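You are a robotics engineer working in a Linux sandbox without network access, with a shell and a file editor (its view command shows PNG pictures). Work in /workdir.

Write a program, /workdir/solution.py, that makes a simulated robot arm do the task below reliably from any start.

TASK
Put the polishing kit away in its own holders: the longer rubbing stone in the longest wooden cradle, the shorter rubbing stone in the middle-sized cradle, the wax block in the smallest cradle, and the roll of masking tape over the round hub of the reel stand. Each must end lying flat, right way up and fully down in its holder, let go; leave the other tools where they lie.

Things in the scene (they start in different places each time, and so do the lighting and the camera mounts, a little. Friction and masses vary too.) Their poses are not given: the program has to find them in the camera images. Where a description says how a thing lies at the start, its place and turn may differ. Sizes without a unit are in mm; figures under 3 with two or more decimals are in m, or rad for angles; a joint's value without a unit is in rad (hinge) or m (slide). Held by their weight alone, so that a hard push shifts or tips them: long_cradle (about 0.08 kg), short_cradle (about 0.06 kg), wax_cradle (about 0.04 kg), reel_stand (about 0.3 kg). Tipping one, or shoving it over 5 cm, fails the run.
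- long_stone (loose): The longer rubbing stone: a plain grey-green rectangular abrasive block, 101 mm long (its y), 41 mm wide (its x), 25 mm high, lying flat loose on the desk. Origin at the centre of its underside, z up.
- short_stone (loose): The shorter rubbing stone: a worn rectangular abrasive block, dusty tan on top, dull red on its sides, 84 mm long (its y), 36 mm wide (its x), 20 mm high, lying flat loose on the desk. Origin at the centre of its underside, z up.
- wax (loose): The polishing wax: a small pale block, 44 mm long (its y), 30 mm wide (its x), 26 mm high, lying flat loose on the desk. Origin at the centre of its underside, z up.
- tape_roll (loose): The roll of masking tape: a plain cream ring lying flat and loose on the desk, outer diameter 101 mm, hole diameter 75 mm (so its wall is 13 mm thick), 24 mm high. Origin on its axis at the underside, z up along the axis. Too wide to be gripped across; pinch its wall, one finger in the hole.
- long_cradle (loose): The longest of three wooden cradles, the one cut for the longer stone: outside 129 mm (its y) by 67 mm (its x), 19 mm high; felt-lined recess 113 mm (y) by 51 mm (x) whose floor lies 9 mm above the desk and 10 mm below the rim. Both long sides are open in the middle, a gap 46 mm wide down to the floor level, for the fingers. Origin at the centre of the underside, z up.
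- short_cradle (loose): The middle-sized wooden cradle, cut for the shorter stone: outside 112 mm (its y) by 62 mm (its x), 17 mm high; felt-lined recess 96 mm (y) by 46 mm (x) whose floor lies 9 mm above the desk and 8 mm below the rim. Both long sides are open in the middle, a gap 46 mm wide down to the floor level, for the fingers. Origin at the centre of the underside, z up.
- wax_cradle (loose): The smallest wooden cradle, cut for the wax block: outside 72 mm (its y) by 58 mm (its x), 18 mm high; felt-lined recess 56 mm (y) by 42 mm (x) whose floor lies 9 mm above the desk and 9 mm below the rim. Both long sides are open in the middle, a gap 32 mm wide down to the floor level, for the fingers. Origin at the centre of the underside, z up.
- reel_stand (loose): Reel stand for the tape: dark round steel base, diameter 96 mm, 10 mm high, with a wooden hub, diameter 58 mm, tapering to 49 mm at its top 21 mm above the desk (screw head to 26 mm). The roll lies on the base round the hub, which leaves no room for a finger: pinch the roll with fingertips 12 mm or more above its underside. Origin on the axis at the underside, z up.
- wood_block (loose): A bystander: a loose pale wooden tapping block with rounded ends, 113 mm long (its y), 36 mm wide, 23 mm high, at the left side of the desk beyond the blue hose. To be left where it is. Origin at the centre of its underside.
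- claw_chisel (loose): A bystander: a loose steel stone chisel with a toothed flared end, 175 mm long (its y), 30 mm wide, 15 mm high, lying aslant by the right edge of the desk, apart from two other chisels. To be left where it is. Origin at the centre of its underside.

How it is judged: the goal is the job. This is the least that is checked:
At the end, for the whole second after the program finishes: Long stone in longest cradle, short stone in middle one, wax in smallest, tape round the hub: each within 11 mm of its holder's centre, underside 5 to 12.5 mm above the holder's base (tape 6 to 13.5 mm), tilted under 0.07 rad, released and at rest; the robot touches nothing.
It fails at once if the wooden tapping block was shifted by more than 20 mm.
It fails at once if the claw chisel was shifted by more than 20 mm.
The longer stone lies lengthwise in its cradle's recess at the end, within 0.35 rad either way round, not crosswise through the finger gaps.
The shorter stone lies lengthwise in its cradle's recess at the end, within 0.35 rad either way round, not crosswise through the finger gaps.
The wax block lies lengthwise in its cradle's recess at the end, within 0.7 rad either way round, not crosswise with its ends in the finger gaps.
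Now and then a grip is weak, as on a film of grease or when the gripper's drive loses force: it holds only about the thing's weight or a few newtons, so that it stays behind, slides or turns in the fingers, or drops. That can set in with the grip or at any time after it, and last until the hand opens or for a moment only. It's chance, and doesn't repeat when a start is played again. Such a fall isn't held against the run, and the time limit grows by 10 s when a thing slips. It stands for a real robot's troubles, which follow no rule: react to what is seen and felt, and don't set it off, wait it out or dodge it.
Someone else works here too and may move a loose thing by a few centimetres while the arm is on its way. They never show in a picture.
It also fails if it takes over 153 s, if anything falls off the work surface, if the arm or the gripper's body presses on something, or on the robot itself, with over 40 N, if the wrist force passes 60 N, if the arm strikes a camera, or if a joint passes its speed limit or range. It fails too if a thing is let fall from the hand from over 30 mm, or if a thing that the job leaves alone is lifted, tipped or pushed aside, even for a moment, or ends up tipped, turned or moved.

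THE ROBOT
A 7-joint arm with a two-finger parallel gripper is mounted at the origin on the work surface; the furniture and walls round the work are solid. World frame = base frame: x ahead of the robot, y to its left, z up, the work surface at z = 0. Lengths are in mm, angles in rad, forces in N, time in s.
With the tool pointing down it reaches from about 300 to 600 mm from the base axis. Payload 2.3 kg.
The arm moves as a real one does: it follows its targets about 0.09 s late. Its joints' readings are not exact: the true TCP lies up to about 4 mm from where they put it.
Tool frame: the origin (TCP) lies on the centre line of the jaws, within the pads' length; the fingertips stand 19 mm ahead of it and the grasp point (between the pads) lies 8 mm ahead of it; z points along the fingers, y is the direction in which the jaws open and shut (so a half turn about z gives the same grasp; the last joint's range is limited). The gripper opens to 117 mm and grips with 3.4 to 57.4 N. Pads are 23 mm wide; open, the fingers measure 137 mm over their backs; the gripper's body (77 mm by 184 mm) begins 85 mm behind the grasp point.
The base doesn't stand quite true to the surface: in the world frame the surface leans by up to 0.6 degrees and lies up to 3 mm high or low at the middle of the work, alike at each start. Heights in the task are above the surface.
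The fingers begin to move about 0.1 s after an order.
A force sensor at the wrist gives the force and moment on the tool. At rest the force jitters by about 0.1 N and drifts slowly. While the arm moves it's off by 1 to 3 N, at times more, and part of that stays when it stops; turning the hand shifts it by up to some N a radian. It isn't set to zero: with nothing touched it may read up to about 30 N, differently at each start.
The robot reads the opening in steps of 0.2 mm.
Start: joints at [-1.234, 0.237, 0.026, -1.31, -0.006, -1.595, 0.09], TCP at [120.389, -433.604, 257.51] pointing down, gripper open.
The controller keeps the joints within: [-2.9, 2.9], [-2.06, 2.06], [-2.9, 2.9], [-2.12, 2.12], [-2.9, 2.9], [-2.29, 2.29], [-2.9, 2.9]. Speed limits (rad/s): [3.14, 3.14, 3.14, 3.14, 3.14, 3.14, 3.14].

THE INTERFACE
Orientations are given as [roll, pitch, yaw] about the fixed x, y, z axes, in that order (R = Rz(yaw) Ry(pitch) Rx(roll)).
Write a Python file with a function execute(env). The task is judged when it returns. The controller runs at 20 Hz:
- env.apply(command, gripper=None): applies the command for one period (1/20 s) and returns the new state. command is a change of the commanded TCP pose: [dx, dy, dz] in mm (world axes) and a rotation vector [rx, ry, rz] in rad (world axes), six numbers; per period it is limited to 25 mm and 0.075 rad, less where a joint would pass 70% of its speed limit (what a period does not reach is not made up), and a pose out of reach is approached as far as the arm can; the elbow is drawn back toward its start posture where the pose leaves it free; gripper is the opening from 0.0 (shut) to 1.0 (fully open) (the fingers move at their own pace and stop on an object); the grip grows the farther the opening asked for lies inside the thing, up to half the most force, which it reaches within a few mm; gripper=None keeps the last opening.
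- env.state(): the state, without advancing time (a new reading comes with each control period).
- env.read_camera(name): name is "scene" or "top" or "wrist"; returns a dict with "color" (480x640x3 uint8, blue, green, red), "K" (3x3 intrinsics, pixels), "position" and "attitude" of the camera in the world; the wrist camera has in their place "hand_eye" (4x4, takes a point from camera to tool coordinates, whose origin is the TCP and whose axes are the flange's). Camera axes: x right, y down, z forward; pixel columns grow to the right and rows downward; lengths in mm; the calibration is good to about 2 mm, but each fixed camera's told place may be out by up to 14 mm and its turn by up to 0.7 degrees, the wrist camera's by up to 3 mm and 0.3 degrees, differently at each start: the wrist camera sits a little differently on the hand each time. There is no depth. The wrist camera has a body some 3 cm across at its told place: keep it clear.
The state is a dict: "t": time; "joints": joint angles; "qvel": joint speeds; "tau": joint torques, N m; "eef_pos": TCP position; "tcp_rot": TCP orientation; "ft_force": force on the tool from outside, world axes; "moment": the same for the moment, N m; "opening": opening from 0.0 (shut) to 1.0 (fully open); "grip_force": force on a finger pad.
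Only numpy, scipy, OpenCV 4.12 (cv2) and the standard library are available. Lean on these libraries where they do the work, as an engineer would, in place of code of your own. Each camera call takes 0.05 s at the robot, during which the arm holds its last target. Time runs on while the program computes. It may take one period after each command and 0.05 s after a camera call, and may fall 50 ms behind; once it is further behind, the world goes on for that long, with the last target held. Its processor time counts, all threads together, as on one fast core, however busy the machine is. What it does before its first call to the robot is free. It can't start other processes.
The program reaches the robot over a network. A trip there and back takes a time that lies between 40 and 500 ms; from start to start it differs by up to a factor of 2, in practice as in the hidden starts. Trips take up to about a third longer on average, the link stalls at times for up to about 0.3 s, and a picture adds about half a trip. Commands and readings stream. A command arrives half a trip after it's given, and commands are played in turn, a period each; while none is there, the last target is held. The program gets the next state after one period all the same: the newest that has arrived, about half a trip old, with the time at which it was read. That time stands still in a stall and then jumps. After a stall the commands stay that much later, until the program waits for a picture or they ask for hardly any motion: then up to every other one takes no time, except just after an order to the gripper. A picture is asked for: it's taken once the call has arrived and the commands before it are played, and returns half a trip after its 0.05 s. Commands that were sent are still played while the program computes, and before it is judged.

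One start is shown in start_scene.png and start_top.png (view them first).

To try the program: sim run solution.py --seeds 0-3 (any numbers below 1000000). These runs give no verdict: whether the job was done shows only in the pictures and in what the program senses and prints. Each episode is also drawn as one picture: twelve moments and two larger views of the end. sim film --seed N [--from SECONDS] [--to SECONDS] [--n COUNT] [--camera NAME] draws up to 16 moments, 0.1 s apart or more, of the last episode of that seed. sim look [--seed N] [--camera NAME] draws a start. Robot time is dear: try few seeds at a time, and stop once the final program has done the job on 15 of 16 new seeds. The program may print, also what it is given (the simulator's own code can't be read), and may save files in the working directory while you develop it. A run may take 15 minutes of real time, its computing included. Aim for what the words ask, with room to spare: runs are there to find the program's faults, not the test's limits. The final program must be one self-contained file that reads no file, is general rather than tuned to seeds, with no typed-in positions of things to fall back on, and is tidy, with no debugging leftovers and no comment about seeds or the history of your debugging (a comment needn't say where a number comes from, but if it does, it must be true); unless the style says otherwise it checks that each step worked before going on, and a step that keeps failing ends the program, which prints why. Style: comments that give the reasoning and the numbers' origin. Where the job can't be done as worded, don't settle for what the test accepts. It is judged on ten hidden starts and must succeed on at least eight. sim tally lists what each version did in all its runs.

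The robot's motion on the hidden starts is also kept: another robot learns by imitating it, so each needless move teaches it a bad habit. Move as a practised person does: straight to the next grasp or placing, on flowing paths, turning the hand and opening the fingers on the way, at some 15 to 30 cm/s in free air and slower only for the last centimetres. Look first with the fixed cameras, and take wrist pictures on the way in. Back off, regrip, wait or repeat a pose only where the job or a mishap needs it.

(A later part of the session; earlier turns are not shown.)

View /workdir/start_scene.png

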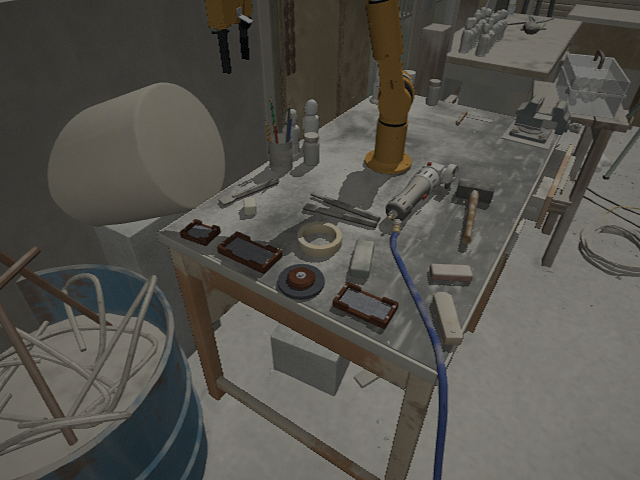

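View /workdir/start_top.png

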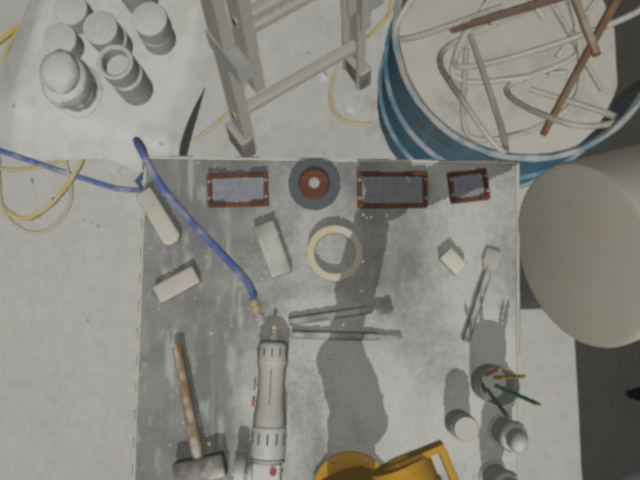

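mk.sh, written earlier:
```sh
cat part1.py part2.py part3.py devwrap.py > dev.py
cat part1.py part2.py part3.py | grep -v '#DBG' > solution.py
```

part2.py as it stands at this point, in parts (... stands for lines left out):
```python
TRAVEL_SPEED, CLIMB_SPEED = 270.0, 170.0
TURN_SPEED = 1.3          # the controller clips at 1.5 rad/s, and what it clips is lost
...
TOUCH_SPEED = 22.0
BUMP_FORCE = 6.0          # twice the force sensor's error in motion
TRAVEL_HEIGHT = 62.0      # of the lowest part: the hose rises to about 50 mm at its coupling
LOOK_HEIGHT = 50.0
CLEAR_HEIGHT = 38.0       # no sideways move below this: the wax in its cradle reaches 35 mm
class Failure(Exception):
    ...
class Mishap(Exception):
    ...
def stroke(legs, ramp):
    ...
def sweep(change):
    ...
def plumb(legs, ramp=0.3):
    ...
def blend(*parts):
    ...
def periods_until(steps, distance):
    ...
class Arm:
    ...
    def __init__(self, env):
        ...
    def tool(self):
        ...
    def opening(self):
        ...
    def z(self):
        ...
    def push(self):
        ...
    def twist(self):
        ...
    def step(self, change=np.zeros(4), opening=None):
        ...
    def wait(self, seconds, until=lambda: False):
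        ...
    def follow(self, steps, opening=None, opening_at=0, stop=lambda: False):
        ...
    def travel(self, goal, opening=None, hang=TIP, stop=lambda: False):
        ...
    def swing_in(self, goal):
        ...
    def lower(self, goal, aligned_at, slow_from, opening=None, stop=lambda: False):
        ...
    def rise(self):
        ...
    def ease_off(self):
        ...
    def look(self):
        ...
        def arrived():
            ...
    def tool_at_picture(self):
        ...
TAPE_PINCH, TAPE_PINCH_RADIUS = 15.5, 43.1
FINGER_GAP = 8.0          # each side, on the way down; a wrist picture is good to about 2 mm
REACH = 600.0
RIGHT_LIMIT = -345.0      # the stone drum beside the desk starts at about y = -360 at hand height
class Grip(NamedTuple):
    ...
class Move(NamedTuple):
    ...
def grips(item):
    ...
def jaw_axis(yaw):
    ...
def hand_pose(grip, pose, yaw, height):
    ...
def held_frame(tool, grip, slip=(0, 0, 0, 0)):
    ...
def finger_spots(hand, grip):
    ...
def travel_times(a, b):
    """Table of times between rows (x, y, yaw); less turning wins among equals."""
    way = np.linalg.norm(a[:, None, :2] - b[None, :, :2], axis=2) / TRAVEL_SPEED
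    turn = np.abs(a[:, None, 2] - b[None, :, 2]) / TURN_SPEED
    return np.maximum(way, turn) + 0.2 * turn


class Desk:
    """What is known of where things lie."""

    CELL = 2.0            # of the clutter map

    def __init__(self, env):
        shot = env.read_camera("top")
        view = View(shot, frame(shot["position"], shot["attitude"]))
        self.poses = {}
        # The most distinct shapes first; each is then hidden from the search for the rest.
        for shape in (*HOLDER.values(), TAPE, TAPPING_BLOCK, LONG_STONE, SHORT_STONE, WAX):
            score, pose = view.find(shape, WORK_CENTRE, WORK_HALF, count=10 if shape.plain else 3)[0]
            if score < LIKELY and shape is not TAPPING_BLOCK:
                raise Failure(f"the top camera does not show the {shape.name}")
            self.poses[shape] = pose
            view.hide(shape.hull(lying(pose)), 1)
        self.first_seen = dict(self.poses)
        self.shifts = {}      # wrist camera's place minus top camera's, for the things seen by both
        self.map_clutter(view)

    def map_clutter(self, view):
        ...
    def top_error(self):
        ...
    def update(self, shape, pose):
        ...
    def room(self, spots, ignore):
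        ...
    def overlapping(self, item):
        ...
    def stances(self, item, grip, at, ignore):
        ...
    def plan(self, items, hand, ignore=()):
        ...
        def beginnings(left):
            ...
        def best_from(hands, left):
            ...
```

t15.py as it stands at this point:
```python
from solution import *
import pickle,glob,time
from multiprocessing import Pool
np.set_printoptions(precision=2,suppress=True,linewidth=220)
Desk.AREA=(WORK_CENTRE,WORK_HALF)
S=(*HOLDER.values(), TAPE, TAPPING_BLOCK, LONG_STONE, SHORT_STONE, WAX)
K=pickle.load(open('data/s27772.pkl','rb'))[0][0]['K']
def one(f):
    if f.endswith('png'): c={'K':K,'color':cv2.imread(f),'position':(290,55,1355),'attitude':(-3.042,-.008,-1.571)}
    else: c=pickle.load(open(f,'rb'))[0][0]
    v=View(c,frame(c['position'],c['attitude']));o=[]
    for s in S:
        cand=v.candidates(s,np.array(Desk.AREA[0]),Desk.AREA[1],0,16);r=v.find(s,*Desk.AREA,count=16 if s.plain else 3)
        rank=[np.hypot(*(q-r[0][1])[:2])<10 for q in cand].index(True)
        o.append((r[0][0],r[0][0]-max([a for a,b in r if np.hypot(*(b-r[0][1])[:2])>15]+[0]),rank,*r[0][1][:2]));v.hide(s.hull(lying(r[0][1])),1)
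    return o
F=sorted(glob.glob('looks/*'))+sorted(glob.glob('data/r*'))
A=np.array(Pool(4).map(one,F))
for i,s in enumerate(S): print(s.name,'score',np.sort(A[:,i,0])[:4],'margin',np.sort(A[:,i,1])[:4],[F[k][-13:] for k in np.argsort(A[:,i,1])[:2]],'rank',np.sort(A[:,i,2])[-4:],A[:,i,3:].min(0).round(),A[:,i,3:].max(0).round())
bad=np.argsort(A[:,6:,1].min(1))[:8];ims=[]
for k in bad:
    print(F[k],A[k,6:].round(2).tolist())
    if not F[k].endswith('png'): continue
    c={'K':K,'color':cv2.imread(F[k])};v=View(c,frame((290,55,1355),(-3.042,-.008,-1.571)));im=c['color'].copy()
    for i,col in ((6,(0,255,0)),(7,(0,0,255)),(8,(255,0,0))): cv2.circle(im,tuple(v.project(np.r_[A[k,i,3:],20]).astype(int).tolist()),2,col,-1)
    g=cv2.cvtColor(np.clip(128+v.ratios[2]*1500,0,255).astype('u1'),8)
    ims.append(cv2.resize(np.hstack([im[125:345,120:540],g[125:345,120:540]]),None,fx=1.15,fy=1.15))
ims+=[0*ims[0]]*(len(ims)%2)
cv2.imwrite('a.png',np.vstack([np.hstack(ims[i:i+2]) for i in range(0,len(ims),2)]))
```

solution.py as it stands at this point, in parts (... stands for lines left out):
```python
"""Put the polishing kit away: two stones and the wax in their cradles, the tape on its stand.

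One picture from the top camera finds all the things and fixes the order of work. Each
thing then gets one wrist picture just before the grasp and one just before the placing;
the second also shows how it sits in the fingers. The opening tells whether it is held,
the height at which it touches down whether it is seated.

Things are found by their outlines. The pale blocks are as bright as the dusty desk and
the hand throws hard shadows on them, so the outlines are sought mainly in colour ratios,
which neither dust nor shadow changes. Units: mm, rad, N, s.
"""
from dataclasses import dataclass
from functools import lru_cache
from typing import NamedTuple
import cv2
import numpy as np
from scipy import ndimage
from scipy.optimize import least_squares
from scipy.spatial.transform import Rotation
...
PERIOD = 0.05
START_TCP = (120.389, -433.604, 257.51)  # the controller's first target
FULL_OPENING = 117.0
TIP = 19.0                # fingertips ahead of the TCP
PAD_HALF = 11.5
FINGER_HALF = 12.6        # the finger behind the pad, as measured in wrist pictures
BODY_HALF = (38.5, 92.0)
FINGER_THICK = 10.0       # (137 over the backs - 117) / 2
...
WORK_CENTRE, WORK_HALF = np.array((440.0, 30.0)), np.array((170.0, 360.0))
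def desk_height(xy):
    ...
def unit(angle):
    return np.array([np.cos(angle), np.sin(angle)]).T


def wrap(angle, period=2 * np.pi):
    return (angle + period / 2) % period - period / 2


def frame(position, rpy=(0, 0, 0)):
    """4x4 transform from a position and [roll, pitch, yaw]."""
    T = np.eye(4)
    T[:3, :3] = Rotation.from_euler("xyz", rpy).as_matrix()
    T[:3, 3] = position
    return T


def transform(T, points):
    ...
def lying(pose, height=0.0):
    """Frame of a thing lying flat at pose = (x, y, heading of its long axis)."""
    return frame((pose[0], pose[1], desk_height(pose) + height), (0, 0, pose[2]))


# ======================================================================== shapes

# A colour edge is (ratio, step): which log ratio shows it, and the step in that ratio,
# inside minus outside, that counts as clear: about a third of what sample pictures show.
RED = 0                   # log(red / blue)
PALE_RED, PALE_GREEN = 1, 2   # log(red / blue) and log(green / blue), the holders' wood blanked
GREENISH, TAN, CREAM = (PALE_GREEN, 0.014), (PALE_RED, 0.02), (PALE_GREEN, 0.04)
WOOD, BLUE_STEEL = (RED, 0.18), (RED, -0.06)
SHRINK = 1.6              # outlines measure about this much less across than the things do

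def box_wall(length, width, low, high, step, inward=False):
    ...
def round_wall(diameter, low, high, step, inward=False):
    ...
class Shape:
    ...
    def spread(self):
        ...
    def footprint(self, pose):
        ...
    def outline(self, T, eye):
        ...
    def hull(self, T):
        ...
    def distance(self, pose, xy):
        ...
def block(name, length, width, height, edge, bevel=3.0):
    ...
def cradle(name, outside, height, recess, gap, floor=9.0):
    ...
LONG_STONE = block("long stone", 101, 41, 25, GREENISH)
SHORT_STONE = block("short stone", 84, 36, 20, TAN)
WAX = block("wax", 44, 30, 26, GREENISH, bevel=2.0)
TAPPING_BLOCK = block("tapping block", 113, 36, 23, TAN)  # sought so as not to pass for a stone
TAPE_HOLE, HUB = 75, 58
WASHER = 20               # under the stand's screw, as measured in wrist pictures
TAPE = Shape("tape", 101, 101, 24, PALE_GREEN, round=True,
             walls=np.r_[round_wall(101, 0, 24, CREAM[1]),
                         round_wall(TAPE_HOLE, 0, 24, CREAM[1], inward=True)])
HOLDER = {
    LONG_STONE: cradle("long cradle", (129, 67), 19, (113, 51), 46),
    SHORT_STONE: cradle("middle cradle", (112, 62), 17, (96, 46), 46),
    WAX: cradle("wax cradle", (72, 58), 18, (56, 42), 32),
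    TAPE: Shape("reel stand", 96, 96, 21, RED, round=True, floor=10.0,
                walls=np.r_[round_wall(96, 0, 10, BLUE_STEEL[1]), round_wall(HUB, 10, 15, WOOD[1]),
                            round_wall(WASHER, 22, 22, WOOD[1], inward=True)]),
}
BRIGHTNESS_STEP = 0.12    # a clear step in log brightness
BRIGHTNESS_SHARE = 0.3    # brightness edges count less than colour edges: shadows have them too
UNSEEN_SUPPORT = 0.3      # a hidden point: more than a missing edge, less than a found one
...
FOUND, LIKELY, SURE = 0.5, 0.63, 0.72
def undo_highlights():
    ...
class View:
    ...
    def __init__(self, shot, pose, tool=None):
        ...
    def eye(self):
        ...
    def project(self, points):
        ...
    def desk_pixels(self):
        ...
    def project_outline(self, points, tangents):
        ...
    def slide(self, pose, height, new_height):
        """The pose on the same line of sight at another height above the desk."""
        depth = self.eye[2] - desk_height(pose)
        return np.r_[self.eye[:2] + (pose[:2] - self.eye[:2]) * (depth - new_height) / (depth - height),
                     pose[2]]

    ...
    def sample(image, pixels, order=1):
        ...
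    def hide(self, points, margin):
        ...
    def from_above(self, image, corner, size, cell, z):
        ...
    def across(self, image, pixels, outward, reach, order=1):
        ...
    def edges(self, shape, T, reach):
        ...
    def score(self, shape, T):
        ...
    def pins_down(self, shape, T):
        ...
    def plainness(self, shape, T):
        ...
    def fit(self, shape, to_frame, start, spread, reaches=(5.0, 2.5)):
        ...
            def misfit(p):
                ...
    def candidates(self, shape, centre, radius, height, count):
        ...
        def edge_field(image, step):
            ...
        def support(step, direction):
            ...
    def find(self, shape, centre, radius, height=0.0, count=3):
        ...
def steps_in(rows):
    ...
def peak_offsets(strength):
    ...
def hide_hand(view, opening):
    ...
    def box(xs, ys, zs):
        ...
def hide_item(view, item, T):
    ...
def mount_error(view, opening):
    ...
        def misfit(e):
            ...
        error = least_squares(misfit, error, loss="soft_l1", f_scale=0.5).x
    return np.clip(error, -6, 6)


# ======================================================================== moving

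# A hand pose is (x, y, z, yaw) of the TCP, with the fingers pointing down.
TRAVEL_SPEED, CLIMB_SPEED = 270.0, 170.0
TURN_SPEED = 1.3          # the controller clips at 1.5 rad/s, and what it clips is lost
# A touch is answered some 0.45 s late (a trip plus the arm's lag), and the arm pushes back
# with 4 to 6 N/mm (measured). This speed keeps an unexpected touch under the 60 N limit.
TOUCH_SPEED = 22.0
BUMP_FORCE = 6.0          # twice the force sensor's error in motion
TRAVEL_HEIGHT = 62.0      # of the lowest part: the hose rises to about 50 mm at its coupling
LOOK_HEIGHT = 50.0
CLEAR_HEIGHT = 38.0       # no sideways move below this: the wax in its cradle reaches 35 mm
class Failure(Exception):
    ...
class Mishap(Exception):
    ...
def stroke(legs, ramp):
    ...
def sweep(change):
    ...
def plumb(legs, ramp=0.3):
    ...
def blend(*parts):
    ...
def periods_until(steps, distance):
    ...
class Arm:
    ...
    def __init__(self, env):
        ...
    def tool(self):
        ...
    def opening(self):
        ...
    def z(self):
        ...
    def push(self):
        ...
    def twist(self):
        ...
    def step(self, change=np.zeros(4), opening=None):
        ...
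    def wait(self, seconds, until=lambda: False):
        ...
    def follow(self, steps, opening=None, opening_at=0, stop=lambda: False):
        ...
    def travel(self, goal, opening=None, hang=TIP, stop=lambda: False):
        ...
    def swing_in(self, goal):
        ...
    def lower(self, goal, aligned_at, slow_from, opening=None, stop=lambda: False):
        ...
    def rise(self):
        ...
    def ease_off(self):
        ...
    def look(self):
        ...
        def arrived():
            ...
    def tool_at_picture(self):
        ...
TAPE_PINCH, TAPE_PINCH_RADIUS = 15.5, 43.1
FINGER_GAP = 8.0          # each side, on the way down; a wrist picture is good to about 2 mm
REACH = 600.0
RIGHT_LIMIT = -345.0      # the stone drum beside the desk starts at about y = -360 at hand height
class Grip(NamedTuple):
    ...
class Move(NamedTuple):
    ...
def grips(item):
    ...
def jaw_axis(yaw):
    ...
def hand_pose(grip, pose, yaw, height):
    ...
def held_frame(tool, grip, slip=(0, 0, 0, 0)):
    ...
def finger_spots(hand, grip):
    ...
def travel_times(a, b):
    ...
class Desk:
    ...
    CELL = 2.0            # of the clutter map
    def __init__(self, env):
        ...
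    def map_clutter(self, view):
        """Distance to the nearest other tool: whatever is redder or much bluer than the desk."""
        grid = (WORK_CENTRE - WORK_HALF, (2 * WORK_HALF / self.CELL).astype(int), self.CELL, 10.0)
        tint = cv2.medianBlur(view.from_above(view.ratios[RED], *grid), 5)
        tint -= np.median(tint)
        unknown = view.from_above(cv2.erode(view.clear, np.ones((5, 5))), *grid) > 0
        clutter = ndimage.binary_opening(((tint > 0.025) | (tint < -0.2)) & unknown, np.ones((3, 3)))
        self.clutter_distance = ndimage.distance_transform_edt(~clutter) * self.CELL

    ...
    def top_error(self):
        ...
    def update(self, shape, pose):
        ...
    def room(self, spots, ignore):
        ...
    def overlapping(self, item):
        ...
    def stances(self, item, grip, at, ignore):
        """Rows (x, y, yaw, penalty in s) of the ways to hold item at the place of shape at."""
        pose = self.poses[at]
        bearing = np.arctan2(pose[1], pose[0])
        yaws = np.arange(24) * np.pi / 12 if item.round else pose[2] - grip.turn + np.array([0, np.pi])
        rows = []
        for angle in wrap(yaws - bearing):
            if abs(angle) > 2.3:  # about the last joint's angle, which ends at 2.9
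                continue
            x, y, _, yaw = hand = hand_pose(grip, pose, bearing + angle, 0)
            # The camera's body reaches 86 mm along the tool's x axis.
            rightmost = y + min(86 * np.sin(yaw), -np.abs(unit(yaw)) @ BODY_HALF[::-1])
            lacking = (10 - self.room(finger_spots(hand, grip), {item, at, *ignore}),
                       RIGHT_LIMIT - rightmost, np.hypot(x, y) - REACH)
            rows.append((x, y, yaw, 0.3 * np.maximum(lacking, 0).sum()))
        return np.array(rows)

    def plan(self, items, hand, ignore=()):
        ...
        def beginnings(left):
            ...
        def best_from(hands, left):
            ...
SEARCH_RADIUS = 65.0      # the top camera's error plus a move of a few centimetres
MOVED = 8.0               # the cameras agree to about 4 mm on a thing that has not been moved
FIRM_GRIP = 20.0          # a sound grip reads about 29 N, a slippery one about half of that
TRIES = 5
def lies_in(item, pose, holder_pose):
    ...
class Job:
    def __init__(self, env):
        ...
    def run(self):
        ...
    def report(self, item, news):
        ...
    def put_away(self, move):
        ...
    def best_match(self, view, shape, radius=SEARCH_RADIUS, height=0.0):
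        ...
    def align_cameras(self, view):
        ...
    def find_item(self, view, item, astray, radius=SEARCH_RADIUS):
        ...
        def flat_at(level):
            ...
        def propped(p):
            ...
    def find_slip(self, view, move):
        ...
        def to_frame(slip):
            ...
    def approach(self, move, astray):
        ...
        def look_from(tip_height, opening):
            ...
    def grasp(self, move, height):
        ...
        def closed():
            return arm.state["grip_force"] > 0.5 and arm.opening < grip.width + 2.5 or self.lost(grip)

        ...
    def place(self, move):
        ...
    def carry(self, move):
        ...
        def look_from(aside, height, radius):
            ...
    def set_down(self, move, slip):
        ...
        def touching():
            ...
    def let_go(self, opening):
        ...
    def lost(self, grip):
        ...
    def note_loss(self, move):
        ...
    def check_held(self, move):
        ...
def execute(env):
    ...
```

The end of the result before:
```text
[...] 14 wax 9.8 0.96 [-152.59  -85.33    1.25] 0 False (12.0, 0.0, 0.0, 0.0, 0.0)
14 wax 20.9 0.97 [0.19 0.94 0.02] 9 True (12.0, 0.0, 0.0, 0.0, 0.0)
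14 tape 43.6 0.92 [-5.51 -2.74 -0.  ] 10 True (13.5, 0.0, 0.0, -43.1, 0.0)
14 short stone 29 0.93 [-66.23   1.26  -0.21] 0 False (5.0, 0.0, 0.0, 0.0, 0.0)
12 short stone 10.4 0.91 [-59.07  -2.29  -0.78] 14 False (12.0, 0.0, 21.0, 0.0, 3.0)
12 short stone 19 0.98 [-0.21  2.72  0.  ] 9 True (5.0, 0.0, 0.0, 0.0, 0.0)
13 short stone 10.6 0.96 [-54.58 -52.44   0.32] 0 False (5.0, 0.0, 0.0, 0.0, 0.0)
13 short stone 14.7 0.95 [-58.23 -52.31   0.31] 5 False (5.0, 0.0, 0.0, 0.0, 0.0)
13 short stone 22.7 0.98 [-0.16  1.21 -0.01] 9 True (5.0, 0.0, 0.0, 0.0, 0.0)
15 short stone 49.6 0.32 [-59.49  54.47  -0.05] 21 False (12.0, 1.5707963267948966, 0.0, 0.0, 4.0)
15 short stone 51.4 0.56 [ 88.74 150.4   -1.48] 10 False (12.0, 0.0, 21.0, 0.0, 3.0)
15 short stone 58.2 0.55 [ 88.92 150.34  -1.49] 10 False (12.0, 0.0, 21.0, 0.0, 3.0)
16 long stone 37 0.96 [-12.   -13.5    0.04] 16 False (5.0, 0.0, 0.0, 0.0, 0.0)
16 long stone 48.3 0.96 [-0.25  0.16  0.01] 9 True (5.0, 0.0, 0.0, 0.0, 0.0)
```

```bash
cd /workdir; python3 - <<'E'
s=open('part2.py').read()
a=s.index('        shot = env.read_camera("top")');b=s.index("        self.first_seen = dict")
s=s[:a]+'''        view, found = survey(env, "top")
        doubtful = [shape for shape, (score, _) in found.items() if score < SURE]
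        if doubtful:
            # An overexposed top has no colour; the scene camera sees a thing's sides as well.
            _, aslant = survey(env, "scene")
            shift = np.median([found[shape][1] - aslant[shape][1] for shape in found], axis=0)
            for shape in doubtful:
                score, pose = aslant[shape]
                if score > found[shape][0]:
                    found[shape] = score, pose + shift * (1, 1, 0)
                if found[shape][0] < LIKELY and shape is not TAPPING_BLOCK:
                    raise Failure(f"neither fixed camera shows the {shape.name}")
        self.poses = {shape: pose for shape, (_, pose) in found.items()}
'''+s[b:]
s=s.replace('''class Desk:''','''def survey(env, camera):
    """A fixed camera's view, and the best (score, pose) of each shape in it."""
    shot = env.read_camera(camera)
    view, found = View(shot, frame(shot["position"], shot["attitude"])), {}
    # The most distinct shapes first; each is then hidden from the search for the rest.
    for shape in (*HOLDER.values(), TAPE, TAPPING_BLOCK, SHORT_STONE, LONG_STONE, WAX):
        found[shape] = view.find(shape, WORK_CENTRE, WORK_HALF, count=8 if shape.plain else 3)[0]
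        view.hide(shape.hull(lying(found[shape][1])), 1)
    return view, found


class Desk:''')
open('part2.py','w').write(s)
E
sh mk.sh; sed -i 's/TAPPING_BLOCK, LONG_STONE, SHORT_STONE, WAX/TAPPING_BLOCK, SHORT_STONE, LONG_STONE, WAX/' t15.py; python3 t15.py | sed -n 7,9p
mkdir -p scenes; for s in 185 150 169 173 231 121 125; do p=$(sim look --seed $s --camera scene | sed 's/picture: //'); mv $p scenes/$s.png; done
python3 - <<'E'
from solution import *
np.set_printoptions(precision=2,suppress=True,linewidth=220)
KT=np.array([[743.04,0,315.78],[0,743.04,256.26],[0,0,1]]);KS=np.array([[429.56,0,323.02],[0,429.56,236.59],[0,0,1]])
for s in (185,150,169,173,231,121,125):
    class E:
        def read_camera(_,n): return {'K':KT,'color':cv2.imread(f'looks/top_{s}.png'),'position':(290,55,1355),'attitude':(-3.042,-.008,-1.571)} if n=='top' else {'K':KS,'color':cv2.imread(f'scenes/{s}.png'),'position':(1102,403,622),'attitude':(-2.213,.023,2.046)}
    a=survey(E(),'top')[1];b=survey(E(),'scene')[1];sh=np.median([a[k][1]-b[k][1] for k in a],0)
    print(s,[f"{k.name[:5]} {a[k][0]:.2f}/{b[k][0]:.2f} d{np.hypot(*(a[k][1]-b[k][1]-sh)[:2]):.0f}" for k in a],Desk(E()).poses[WAX])
E
```

```text
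short stone score [0.77 0.84 0.84 0.85] margin [0.16 0.16 0.16 0.17] ['s/top_169.png', 's/top_207.png'] rank [0. 0. 0. 0.] [ 299. -253.] [463. 342.]
long stone score [0.71 0.76 0.78 0.78] margin [0.1  0.11 0.12 0.12] ['r17_27806.pkl', 's/top_140.png'] rank [0. 0. 0. 0.] [ 318. -197.] [462. 357.]
wax score [0.58 0.75 0.8  0.82] margin [0.01 0.18 0.21 0.22] ['s/top_185.png', 's/top_150.png'] rank [ 0.  1.  3. 11.] [ 300. -288.] [511. 362.]
185 ['long  0.95/0.94 d13', 'middl 0.96/0.93 d19', 'wax c 0.94/0.95 d6', 'reel  0.97/0.96 d7', 'tape 0.69/0.86 d14', 'tappi 0.94/0.98 d20', 'short 0.84/0.98 d4', 'long  0.89/0.89 d14', 'wax 0.58/0.94 d376'] [462.14  56.03   2.42]
150 ['long  0.97/0.95 d6', 'middl 0.97/0.96 d13', 'wax c 0.96/0.95 d8', 'reel  0.98/0.94 d1', 'tape 0.89/0.88 d4', 'tappi 0.95/0.97 d18', 'short 0.97/0.98 d21', 'long  0.86/0.85 d8', 'wax 0.75/0.96 d6'] [426.14  31.07   2.87]
169 ['long  0.95/0.93 d7', 'middl 0.93/0.94 d0', 'wax c 0.93/0.94 d7', 'reel  0.97/0.92 d16', 'tape 0.82/0.92 d8', 'tappi 0.94/0.98 d14', 'short 0.77/0.93 d1', 'long  0.85/0.89 d8', 'wax 0.80/0.91 d14'] [ 439.39 -172.02    1.38]
173 ['long  0.93/0.97 d22', 'middl 0.93/0.98 d9', 'wax c 0.80/0.99 d43', 'reel  0.94/0.95 d15', 'tape 0.88/0.87 d29', 'tappi 0.93/0.97 d35', 'short 0.95/0.98 d19', 'long  0.71/0.77 d5', 'wax 0.89/0.98 d13'] [417.98  -6.17   0.79]
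231 ['long  0.94/0.98 d14', 'middl 0.93/0.99 d13', 'wax c 0.94/0.99 d0', 'reel  0.95/0.94 d32', 'tape 0.89/0.90 d7', 'tappi 0.94/0.97 d26', 'short 0.85/0.92 d27', 'long  0.82/0.93 d11', 'wax 0.96/0.99 d25'] [368.73 348.24   2.65]
121 ['long  0.96/0.98 d2', 'middl 0.96/0.99 d8', 'wax c 0.95/0.97 d5', 'reel  0.96/0.97 d15', 'tape 0.92/0.90 d7', 'tappi 0.93/0.98 d8', 'short 0.96/0.98 d9', 'long  0.85/0.89 d3', 'wax 0.93/0.92 d11'] [ 430.63 -121.42    0.36]
125 ['long  0.92/0.89 d6', 'middl 0.92/0.92 d10', 'wax c 0.90/0.93 d0', 'reel  0.93/0.94 d6', 'tape 0.94/0.94 d9', 'tappi 0.95/0.98 d13', 'short 0.90/0.92 d3', 'long  0.81/0.79 d13', 'wax 0.90/0.96 d14'] [ 511.33 -280.85    1.12]
```

```bash
cd /workdir; python3 - <<'E'
def rep(a,b):
    global s
    assert a in s,a
    s=s.replace(a,b)
s=open('part2.py').read()
a=s.index("                score, pose = aslant[shape]");b=s.index("        self.first_seen = dict")
s=s[:a]+'''                top_score, (score, pose) = found[shape][0], aslant[shape]
                if max(score, top_score) < LIKELY and shape is not TAPPING_BLOCK:
                    raise Failure(f"neither fixed camera shows the {shape.name}")
                pose = pose + shift * (1, 1, 0)
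                # Where both found the same thing, the top camera has its place better.
                if score > top_score and apart(pose, self.poses[shape]) > 25:
                    self.poses[shape] = pose
                    view.hide(shape.hull(lying(pose)), 4)
'''+s[b:]
rep('''        doubtful = [shape''','''        self.poses = {shape: pose for shape, (_, pose) in found.items()}
        doubtful = [shape''')
rep('''        tint = cv2.medianBlur(view.from_above(view.ratios[RED], *grid), 5)
        tint -= np.median(tint)
''','''        tint = cv2.medianBlur(view.from_above(view.ratios[RED], *grid), 5)
''')
rep("        clutter = ndimage.binary_opening","        # The dusty chisels are only just warmer than the desk; the hose is far bluer.\n        clutter = ndimage.binary_opening")
rep("TRAVEL_SPEED, CLIMB_SPEED = 270.0, 170.0\n","TRAVEL_SPEED, CLIMB_SPEED = 270.0, 170.0  # within the 15 to 30 cm/s that the task asks for\n")
rep("            lacking = (10 - self.room","            # Each mm lacking from 10 mm of finger room, or beyond a limit, counts as 0.3 s.\n            lacking = (10 - self.room")
open('part2.py','w').write(s)
s=open('part1.py').read()
rep('''def frame(position''','''def apart(a, b):
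    """Level distance between two poses."""
    return np.hypot(a[0] - b[0], a[1] - b[1])


def frame(position''')
rep("that counts as clear: about a third of what sample pictures show.","that counts as clear: a third or so of what sample pictures show.")
rep('''the height at which it touches down whether it is seated.
''','''the height and the wrist moment at touchdown whether it is seated. After a slip or a
doubtful touchdown the wrist camera looks for the thing, which is taken up again if need be.
''')
rep('''        return np.r_[self.eye[:2] + (pose[:2] - self.eye[:2]) * (depth - new_height) / (depth - height),
                     pose[2]]''','''        scale = (depth - new_height) / (depth - height)
        return np.r_[self.eye[:2] + scale * (pose[:2] - self.eye[:2]), pose[2]]''')
open('part1.py','w').write(s)
import re
for f in ('part2.py','part3.py'):
    s=open(f).read()
    s=re.sub(r"np\.hypot\(\*\(([\w.\[\]]+) - ([\w.\[\]]+)\)\[:2\]\)",r"apart(\1, \2)",s)
    s=s.replace('''return arm.state["grip_force"] > 0.5 and arm.opening < grip.width + 2.5 or self.lost(grip)''','''return self.lost(grip) or (arm.state["grip_force"] > 0.5 and arm.opening < grip.width + 2.5)''')
    open(f,'w').write(s)
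E
sh mk.sh; sed -n '/^# =* moving/,/^# =* the job/p' solution.py; wc -l solution.py; grep -n -i -E 'seed|DBG|open\(' solution.py
```

```bash
cd /workdir; sim run solution.py --seeds 15,185,125 2>&1 | cut -c1-200
```

```text
# ======================================================================== moving

# A hand pose is (x, y, z, yaw) of the TCP, with the fingers pointing down.
TRAVEL_SPEED, CLIMB_SPEED = 270.0, 170.0  # within the 15 to 30 cm/s that the task asks for
TURN_SPEED = 1.3          # the controller clips at 1.5 rad/s, and what it clips is lost
# A touch is answered some 0.45 s late (a trip plus the arm's lag), and the arm pushes back
# with 4 to 6 N/mm (measured). This speed keeps an unexpected touch under the 60 N limit.
TOUCH_SPEED = 22.0
BUMP_FORCE = 6.0          # twice the force sensor's error in motion
TRAVEL_HEIGHT = 62.0      # of the lowest part: the hose rises to about 50 mm at its coupling
LOOK_HEIGHT = 50.0
CLEAR_HEIGHT = 38.0       # no sideways move below this: the wax in its cradle reaches 35 mm


class Failure(Exception):
    """The job cannot go on."""


class Mishap(Exception):
    """A step went wrong and can be tried again."""


def stroke(legs, ramp):
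    """Step lengths, one a period, for legs of (distance, speed), eased over ramp seconds."""
    distances, speeds = np.array(legs, float).T
    times = np.r_[0, np.cumsum(np.abs(distances) / speeds)]
    ticks = np.linspace(0, times[-1], max(1, int(np.ceil(times[-1] / PERIOD))) + 1)
    ease = np.hanning(round(ramp / PERIOD) + 2)[1:-1]
    return np.convolve(np.diff(np.interp(ticks, times, np.r_[0, np.cumsum(distances)])),
                       ease / ease.sum())


def sweep(change):
    """Steps (n, 4) of a level move and turn by change = (dx, dy, ignored, dyaw)."""
    duration = max(np.hypot(*change[:2]) / TRAVEL_SPEED, abs(change[3]) / TURN_SPEED, PERIOD)
    # Long ramps: after a sharp stop the joints' friction leaves the hand swaying by up to 5 mm.
    return np.outer(stroke([(1, 1 / duration)], min(0.7, 0.2 + 4 * duration)), change * (1, 1, 0, 1))


def plumb(legs, ramp=0.3):
    """Steps (n, 4) of a vertical move."""
    return np.outer(stroke(legs, ramp), (0, 0, 1, 0))


def blend(*parts):
    """Add up (first period, steps) parts; where they overlap, the path's corners round off."""
    steps = np.zeros((max(start + len(part) for start, part in parts), 4))
    for start, part in parts:
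        steps[start:start + len(part)] += part
    return steps


def periods_until(steps, distance):
    """How many periods a vertical move takes to cover distance."""
    return int(np.searchsorted(np.cumsum(np.abs(steps[:, 2])), distance))


class Arm:
    """Streams paths to the robot, and keeps the commanded pose, as the readings come late."""

    def __init__(self, env):
        self.env = env
        self.state = env.state()
        self.target = np.r_[START_TCP, self.state["tcp_rot"][2]]
        self.mount_errors = []  # the wrist camera's offset, as each picture with open fingers had it
        self.at_rest = self.state  # the reading at the last picture, to zero the force sensor by

    @property
    def tool(self):
        return frame(self.state["eef_pos"], self.state["tcp_rot"])

    @property
    def opening(self):
        return self.state["opening"] * FULL_OPENING

    @property
    def z(self):
        return self.state["eef_pos"][2]

    @property
    def push(self):
        """Upward force on the hand."""
        return self.state["ft_force"][2] - self.at_rest["ft_force"][2]

    @property
    def twist(self):
        """Size of the moment on the hand, N m."""
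        return np.linalg.norm(self.state["moment"] - self.at_rest["moment"])

    def step(self, change=np.zeros(4), opening=None):
        self.target = self.target + change
        self.state = self.env.apply([*change[:3], 0, 0, change[3]],
                                    None if opening is None else opening / FULL_OPENING)

    def wait(self, seconds, until=lambda: False):
        """Hold still until a condition is met; False if it wasn't in that time."""
        for _ in range(round(seconds / PERIOD)):
            if until():
                return True
            self.step()
        return until()

    def follow(self, steps, opening=None, opening_at=0, stop=lambda: False):
        """Play a path; False if stop cut it short."""
        for i, change in enumerate(steps):
            self.step(change, opening if i == opening_at else None)
            if stop():
                if np.any(change * (1, 1, 0, 1)):
                    for share in (0.8, 0.55, 0.3, 0.1):  # brake without a jolt
                        self.step(change * share * (1, 1, 0, 1))
                return False
        return True

    def travel(self, goal, opening=None, hang=TIP, stop=lambda: False):
        """Up, across and down to goal in one arc; hang is the lowest part's depth below the TCP."""
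        z, level = self.target[2], desk_height(goal) + hang
        near = apart(goal, self.target) < 60
        top = max(z, goal[2], level + (LOOK_HEIGHT if near else TRAVEL_HEIGHT))
        up, down = plumb([(top - z, CLIMB_SPEED)]), plumb([(goal[2] - top, CLIMB_SPEED)], 0.5)
        across = sweep(goal - self.target)
        clear = periods_until(up, level + CLEAR_HEIGHT - z)
        start = max(clear - 2, 0)  # the first two periods of a sweep cover under 2 mm
        # The sinking ends last, so that the arm has stopped swaying when the picture is taken.
        sink = max(start + len(across) + 2 - len(down), len(up) - 2)
        # The fingers are quicker than the arm: they get their order once well clear.
        return self.follow(blend((0, up), (start, across), (sink, down)), opening, clear + 3, stop)

    def swing_in(self, goal):
        """From the start pose to goal, staying high until over the open desk: the pencils
        beside the start stand 200 mm high, the stone drum beyond y = -350 even higher."""
        across = sweep(goal - self.target)
        down = plumb([(goal[2] - self.target[2], CLIMB_SPEED)], 0.5)
        path = self.target[:2] + np.cumsum(across[:, :2], axis=0)
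        cramped = np.sum((path[:, 0] < 300) & (path[:, 1] < -130))
        self.follow(blend((0, across), (max(cramped, len(across) - len(down)), down)))

    def lower(self, goal, aligned_at, slow_from, opening=None, stop=lambda: False):
        """Curve down to goal: over it by z = aligned_at, at touch speed from z = slow_from."""
        z = self.target[2]
        slow_from = np.clip(slow_from, goal[2], z)
        across = sweep(goal - self.target)
        shifted = np.abs(across).max() > 1e-3
        down = plumb([(slow_from - z, 0.6 * CLIMB_SPEED), (goal[2] - slow_from, TOUCH_SPEED)], 0.25)
        start = max(len(across) + 2 - periods_until(down, z - aligned_at), 0) if shifted else 0
        return self.follow(blend((0, across), (start, down)), opening,
                           stop=lambda: stop() or (self.push > BUMP_FORCE and self.z < z - 5))

    def rise(self):
        """Straight up, clear of everything."""
        climb = desk_height(self.target) + TIP + TRAVEL_HEIGHT - self.target[2]
        if climb > 0:
            self.follow(plumb([(climb, CLIMB_SPEED)]))

    def ease_off(self):
        """After a bump, take back the part of the descent that the arm could not make."""
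        self.step(np.array([0, 0, np.clip(self.z - 0.5 - self.target[2], 0, 20), 0]))

    def look(self):
        """A wrist picture. It bears no time, so its pose is known only once the arm has arrived."""
        def arrived():
            gap = self.state["eef_pos"] - self.target[:3]
            turn = wrap(self.state["tcp_rot"][2] - self.target[3])
            return np.hypot(*gap[:2]) < 4 and abs(gap[2]) < 6 and abs(turn) < 0.03

        self.wait(0.1)
        if not self.wait(2.0, arrived):  # the controller clipped part of the path
            self.target += np.r_[self.state["eef_pos"] - self.target[:3],
                                 wrap(self.state["tcp_rot"][2] - self.target[3])]
        shot = self.env.read_camera("wrist")
        self.state = self.at_rest = self.env.state()
        tool = self.tool_at_picture()
        view = View(shot, tool @ shot["hand_eye"], tool)
        if not self.mount_errors or (self.opening > 45 and self.state["grip_force"] < 0.5):
            self.mount_errors.append(mount_error(view, self.opening))
        # The median, as a fingertip seen against something dark can mislead.
        view.pose = tool @ frame(np.median(self.mount_errors, axis=0)) @ shot["hand_eye"]
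        hide_hand(view, self.opening)
        return view

    def tool_at_picture(self):
        """The tool's frame when the picture was taken, about 0.2 s before the present reading.

        The hand still sways round the base by a few mm, with a period near 0.8 s. A quarter of
        that earlier its place follows mainly from its present speed; the two factors are fitted
        to the scatter of things seen in several pictures.
        """
        (x, y, _), speeds = self.state["eef_pos"], self.state["qvel"]
        sideways = np.r_[unit(np.arctan2(y, x) + np.pi / 2), 0]
        offset = (self.state["eef_pos"] - self.target[:3]) @ sideways
        # Joints 1 and 3 swing the TCP on about its distance from the base, joint 5 on about 300 mm.
        speed = np.hypot(x, y) * (speeds[0] + speeds[2]) + 300 * speeds[4]
        return frame(-np.clip(0.82 * offset + 0.12 * speed, -6, 6) * sideways) @ self.tool


# ======================================================================== planning

# The flat inner pad meets the tape's round hole with its corners, at sqrt(37.5^2 - 11.5^2)
# = 35.7 mm from the axis, and the outer pad at 50.5 mm; the opening then reads about 15.5 mm.
TAPE_PINCH, TAPE_PINCH_RADIUS = 15.5, 43.1
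FINGER_GAP = 8.0          # each side, on the way down; a wrist picture is good to about 2 mm
REACH = 600.0
RIGHT_LIMIT = -345.0      # the stone drum beside the desk starts at about y = -360 at hand height


class Grip(NamedTuple):
    """A way to hold a thing."""
    width: float          # between the pads
    tip_height: float     # fingertips above the thing's underside
    turn: float = 0.0     # of its long axis from the tool's x axis
    along: float = 0.0    # its centre's place along the tool's x axis
    offset: float = 0.0   # and along the y axis: the tape's alone is not between the pads
    penalty: float = 0.0  # s


class Move(NamedTuple):
    """How one thing gets into its holder."""
    item: Shape
    grip: Grip
    pick_yaw: float
    place_yaw: float


def grips(item):
    if item.round:  # by the wall, 1.5 mm higher than the least that the hub allows
        return [Grip(TAPE_PINCH, 13.5, offset=side * TAPE_PINCH_RADIUS) for side in (-1, 1)]
    # A stone is taken across the middle, and low, for the pads to cover its centre of mass. Any
    # other grip keeps the fingertips above the cradle's rim (10 mm at most); so does the one for
    # the wax, whose cradle has gaps only 7 mm wider than a finger.
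    low, high = 5.0, 12.0
    # Grips near one end or by both ends are for when a neighbour leaves a finger no room.
    return [Grip(item.width, high if item is WAX else low),
            *(Grip(item.width, high, along=side * item.length / 4, penalty=3.0) for side in (-1, 1)),
            Grip(item.length, high, turn=np.pi / 2, penalty=4.0)]


def jaw_axis(yaw):
    """The tool's y axis in the world, fingers pointing down."""
    return unit(yaw - np.pi / 2)


def hand_pose(grip, pose, yaw, height):
    """The hand pose, turned nearest to yaw, that has a thing at pose with its underside at height."""
    if not grip.offset:
        yaw += wrap(pose[2] - grip.turn - yaw, np.pi)
    xy = pose[:2] - grip.along * unit(yaw) - grip.offset * jaw_axis(yaw)
    return np.r_[xy, desk_height(xy) + height + grip.tip_height + TIP, yaw]


def held_frame(tool, grip, slip=(0, 0, 0, 0)):
    """Frame of a held thing; slip = (along the pads, down them, turn between them, droop)."""
    pivot = TIP - 8.0     # about the middle of where the pads touch
    return (tool @ frame((slip[0], 0, slip[1] + pivot), (slip[3], slip[2], 0))
            @ frame((grip.along, grip.offset, TIP + grip.tip_height - pivot), (np.pi, 0, -grip.turn)))


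def finger_spots(hand, grip):
    """Points along the backs of both open fingers, seen from above."""
    back = (grip.width / 2 + FINGER_GAP + FINGER_THICK) * jaw_axis(hand[3])
    return np.array([hand[:2] + side * back + along * unit(hand[3])
                     for side in (-1, 1) for along in (-FINGER_HALF, 0, FINGER_HALF)])


def travel_times(a, b):
    """Table of times between rows (x, y, yaw); less turning wins among equals."""
    way = np.linalg.norm(a[:, None, :2] - b[None, :, :2], axis=2) / TRAVEL_SPEED
    turn = np.abs(a[:, None, 2] - b[None, :, 2]) / TURN_SPEED
    return np.maximum(way, turn) + 0.2 * turn


def survey(env, camera):
    """A fixed camera's view, and the best (score, pose) of each shape in it."""
    shot = env.read_camera(camera)
    view, found = View(shot, frame(shot["position"], shot["attitude"])), {}
    # The most distinct shapes first; each is then hidden from the search for the rest.
    for shape in (*HOLDER.values(), TAPE, TAPPING_BLOCK, SHORT_STONE, LONG_STONE, WAX):
        found[shape] = view.find(shape, WORK_CENTRE, WORK_HALF, count=8 if shape.plain else 3)[0]
        view.hide(shape.hull(lying(found[shape][1])), 1)
    return view, found


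class Desk:
    """What is known of where things lie."""

    CELL = 2.0            # of the clutter map

    def __init__(self, env):
        view, found = survey(env, "top")
        self.poses = {shape: pose for shape, (_, pose) in found.items()}
        doubtful = [shape for shape, (score, _) in found.items() if score < SURE]
        if doubtful:
            # An overexposed top has no colour; the scene camera sees a thing's sides as well.
            _, aslant = survey(env, "scene")
            shift = np.median([found[shape][1] - aslant[shape][1] for shape in found], axis=0)
            for shape in doubtful:
                top_score, (score, pose) = found[shape][0], aslant[shape]
                if max(score, top_score) < LIKELY and shape is not TAPPING_BLOCK:
                    raise Failure(f"neither fixed camera shows the {shape.name}")
                pose = pose + shift * (1, 1, 0)
                # Where both found the same thing, the top camera has its place better.
                if score > top_score and apart(pose, self.poses[shape]) > 25:
                    self.poses[shape] = pose
                    view.hide(shape.hull(lying(pose)), 4)
        self.first_seen = dict(self.poses)
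        self.shifts = {}      # wrist camera's place minus top camera's, for the things seen by both
        self.map_clutter(view)

    def map_clutter(self, view):
        """Distance to the nearest other tool: whatever is redder or much bluer than the desk."""
        grid = (WORK_CENTRE - WORK_HALF, (2 * WORK_HALF / self.CELL).astype(int), self.CELL, 10.0)
        tint = cv2.medianBlur(view.from_above(view.ratios[RED], *grid), 5)
        unknown = view.from_above(cv2.erode(view.clear, np.ones((5, 5))), *grid) > 0
        # The dusty chisels are only just warmer than the desk; the hose is far bluer.
        clutter = ndimage.binary_opening(((tint > 0.025) | (tint < -0.2)) & unknown, np.ones((3, 3)))
        self.clutter_distance = ndimage.distance_transform_edt(~clutter) * self.CELL

    @property
    def top_error(self):
        """The top camera's error; as a median it is not misled by one thing having been moved."""
        return np.median(list(self.shifts.values()) or [(0.0, 0.0)], axis=0)

    def update(self, shape, pose):
        """Note a pose from the wrist camera, and correct those it has not seen yet."""
        self.shifts.setdefault(shape, (pose - self.first_seen[shape])[:2])
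        self.poses[shape] = pose
        for other, first in self.first_seen.items():
            if other not in self.shifts:
                self.poses[other] = first + np.r_[self.top_error, 0]

    def room(self, spots, ignore):
        """Free distance round the spots, not counting the shapes in ignore."""
        cells = (spots - self.top_error - (WORK_CENTRE - WORK_HALF)) / self.CELL
        gaps = [shape.distance(pose, spots) for shape, pose in self.poses.items() if shape not in ignore]
        gaps.append(ndimage.map_coordinates(self.clutter_distance, cells.T[::-1], order=1, mode="nearest"))
        return np.min(gaps)

    def overlapping(self, item):
        """The other things that reach under item."""
        outline = item.footprint(self.poses[item])
        return [shape for shape, pose in self.poses.items()
                if shape is not item and shape.distance(pose, outline).min() < 0]

    def stances(self, item, grip, at, ignore):
        """Rows (x, y, yaw, penalty in s) of the ways to hold item at the place of shape at."""
        pose = self.poses[at]
        bearing = np.arctan2(pose[1], pose[0])
        yaws = np.arange(24) * np.pi / 12 if item.round else pose[2] - grip.turn + np.array([0, np.pi])
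        rows = []
        for angle in wrap(yaws - bearing):
            if abs(angle) > 2.3:  # about the last joint's angle, which ends at 2.9
                continue
            x, y, _, yaw = hand = hand_pose(grip, pose, bearing + angle, 0)
            # The camera's body reaches 86 mm along the tool's x axis.
            rightmost = y + min(86 * np.sin(yaw), -np.abs(unit(yaw)) @ BODY_HALF[::-1])
            # Each mm lacking from 10 mm of finger room, or beyond a limit, counts as 0.3 s.
            lacking = (10 - self.room(finger_spots(hand, grip), {item, at, *ignore}),
                       RIGHT_LIMIT - rightmost, np.hypot(x, y) - REACH)
            rows.append((x, y, yaw, 0.3 * np.maximum(lacking, 0).sum()))
        return np.array(rows)

    def plan(self, items, hand, ignore=()):
        """The moves, in order, that take least time and leave the fingers room."""
        stances = lru_cache(maxsize=None)(self.stances)

        @lru_cache(maxsize=None)
        def beginnings(left):
            """All first picks (x, y, yaw) for the items left, each with its best time and plan."""
            picks, times, plans = [], [], []
            gone = frozenset((*items, *ignore)) - frozenset(left)
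            for item in left:
                rest = tuple(other for other in left if other is not item)
                for grip in grips(item):
                    pick, place = (stances(item, grip, at, gone) for at in (item, HOLDER[item]))
                    after, sequels = best_from(place, rest)
                    table = travel_times(pick, place) + place[:, 3] + after
                    picks.extend(pick)
                    times.extend(grip.penalty + pick[:, 3] + table.min(axis=1))
                    plans += [[Move(item, grip, row[2], place[k, 2]), *sequels[k]]
                              for row, k in zip(pick, table.argmin(axis=1))]
            return np.array(picks), np.array(times), plans

        def best_from(hands, left):
            if not left:
                return np.zeros(len(hands)), [[]] * len(hands)
            picks, times, plans = beginnings(left)
            table = travel_times(hands, picks) + times
            return table.min(axis=1), [plans[k] for k in table.argmin(axis=1)]

        return best_from(hand[None, [0, 1, 3]], tuple(items))[1][0]


# ======================================================================== the job
1134 solution.py
```

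```text
seed 15: ran (40.73 s, 1.07 s of it while the program computed)
  peaks (forces smoothed over 0.04 s; joint_speed as a share of its limit): {'wrist_N': 5.34, 'joint_speed': 0.44}
  printed:
    11.1 s, wax: seated in the wax cradle
    20.4 s, tape: seated in the reel stand
    29.4 s, long stone: seated in the long cradle
    38.6 s, short stone: seated in the middle cradle
seed 185: ran (43.98 s, 1.67 s of it while the program computed)
  peaks (forces smoothed over 0.04 s; joint_speed as a share of its limit): {'wrist_N': 5.46, 'joint_speed': 0.4}
  printed:
    8.0 s, tape: slipped from the fingers
    15.8 s, tape: seated in the reel stand
    23.9 s, short stone: seated in the middle cradle
    32.7 s, wax: seated in the wax cradle
    41.9 s, long stone: seated in the long cradle
seed 125: ran (39.53 s, 1.12 s of it while the program computed)
  peaks (forces smoothed over 0.04 s; joint_speed as a share of its limit): {'wrist_N': 11.02, 'joint_speed': 0.56}; upsets: ['long_stone was moved 32 mm at 2.7 s']
  printed:
    11.3 s, long stone: seated in the long cradle
    21.3 s, wax: seated in the wax cradle
    29.6 s, tape: seated in the reel stand
    37.5 s, short stone: seated in the middle cradle
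seed 15 drawn, picture: /workdir/pics/film_30_15.png
seed 125 drawn, picture: /workdir/pics/film_30_125.png
seed 185 drawn, picture: /workdir/pics/film_30_185.png
3 run
```

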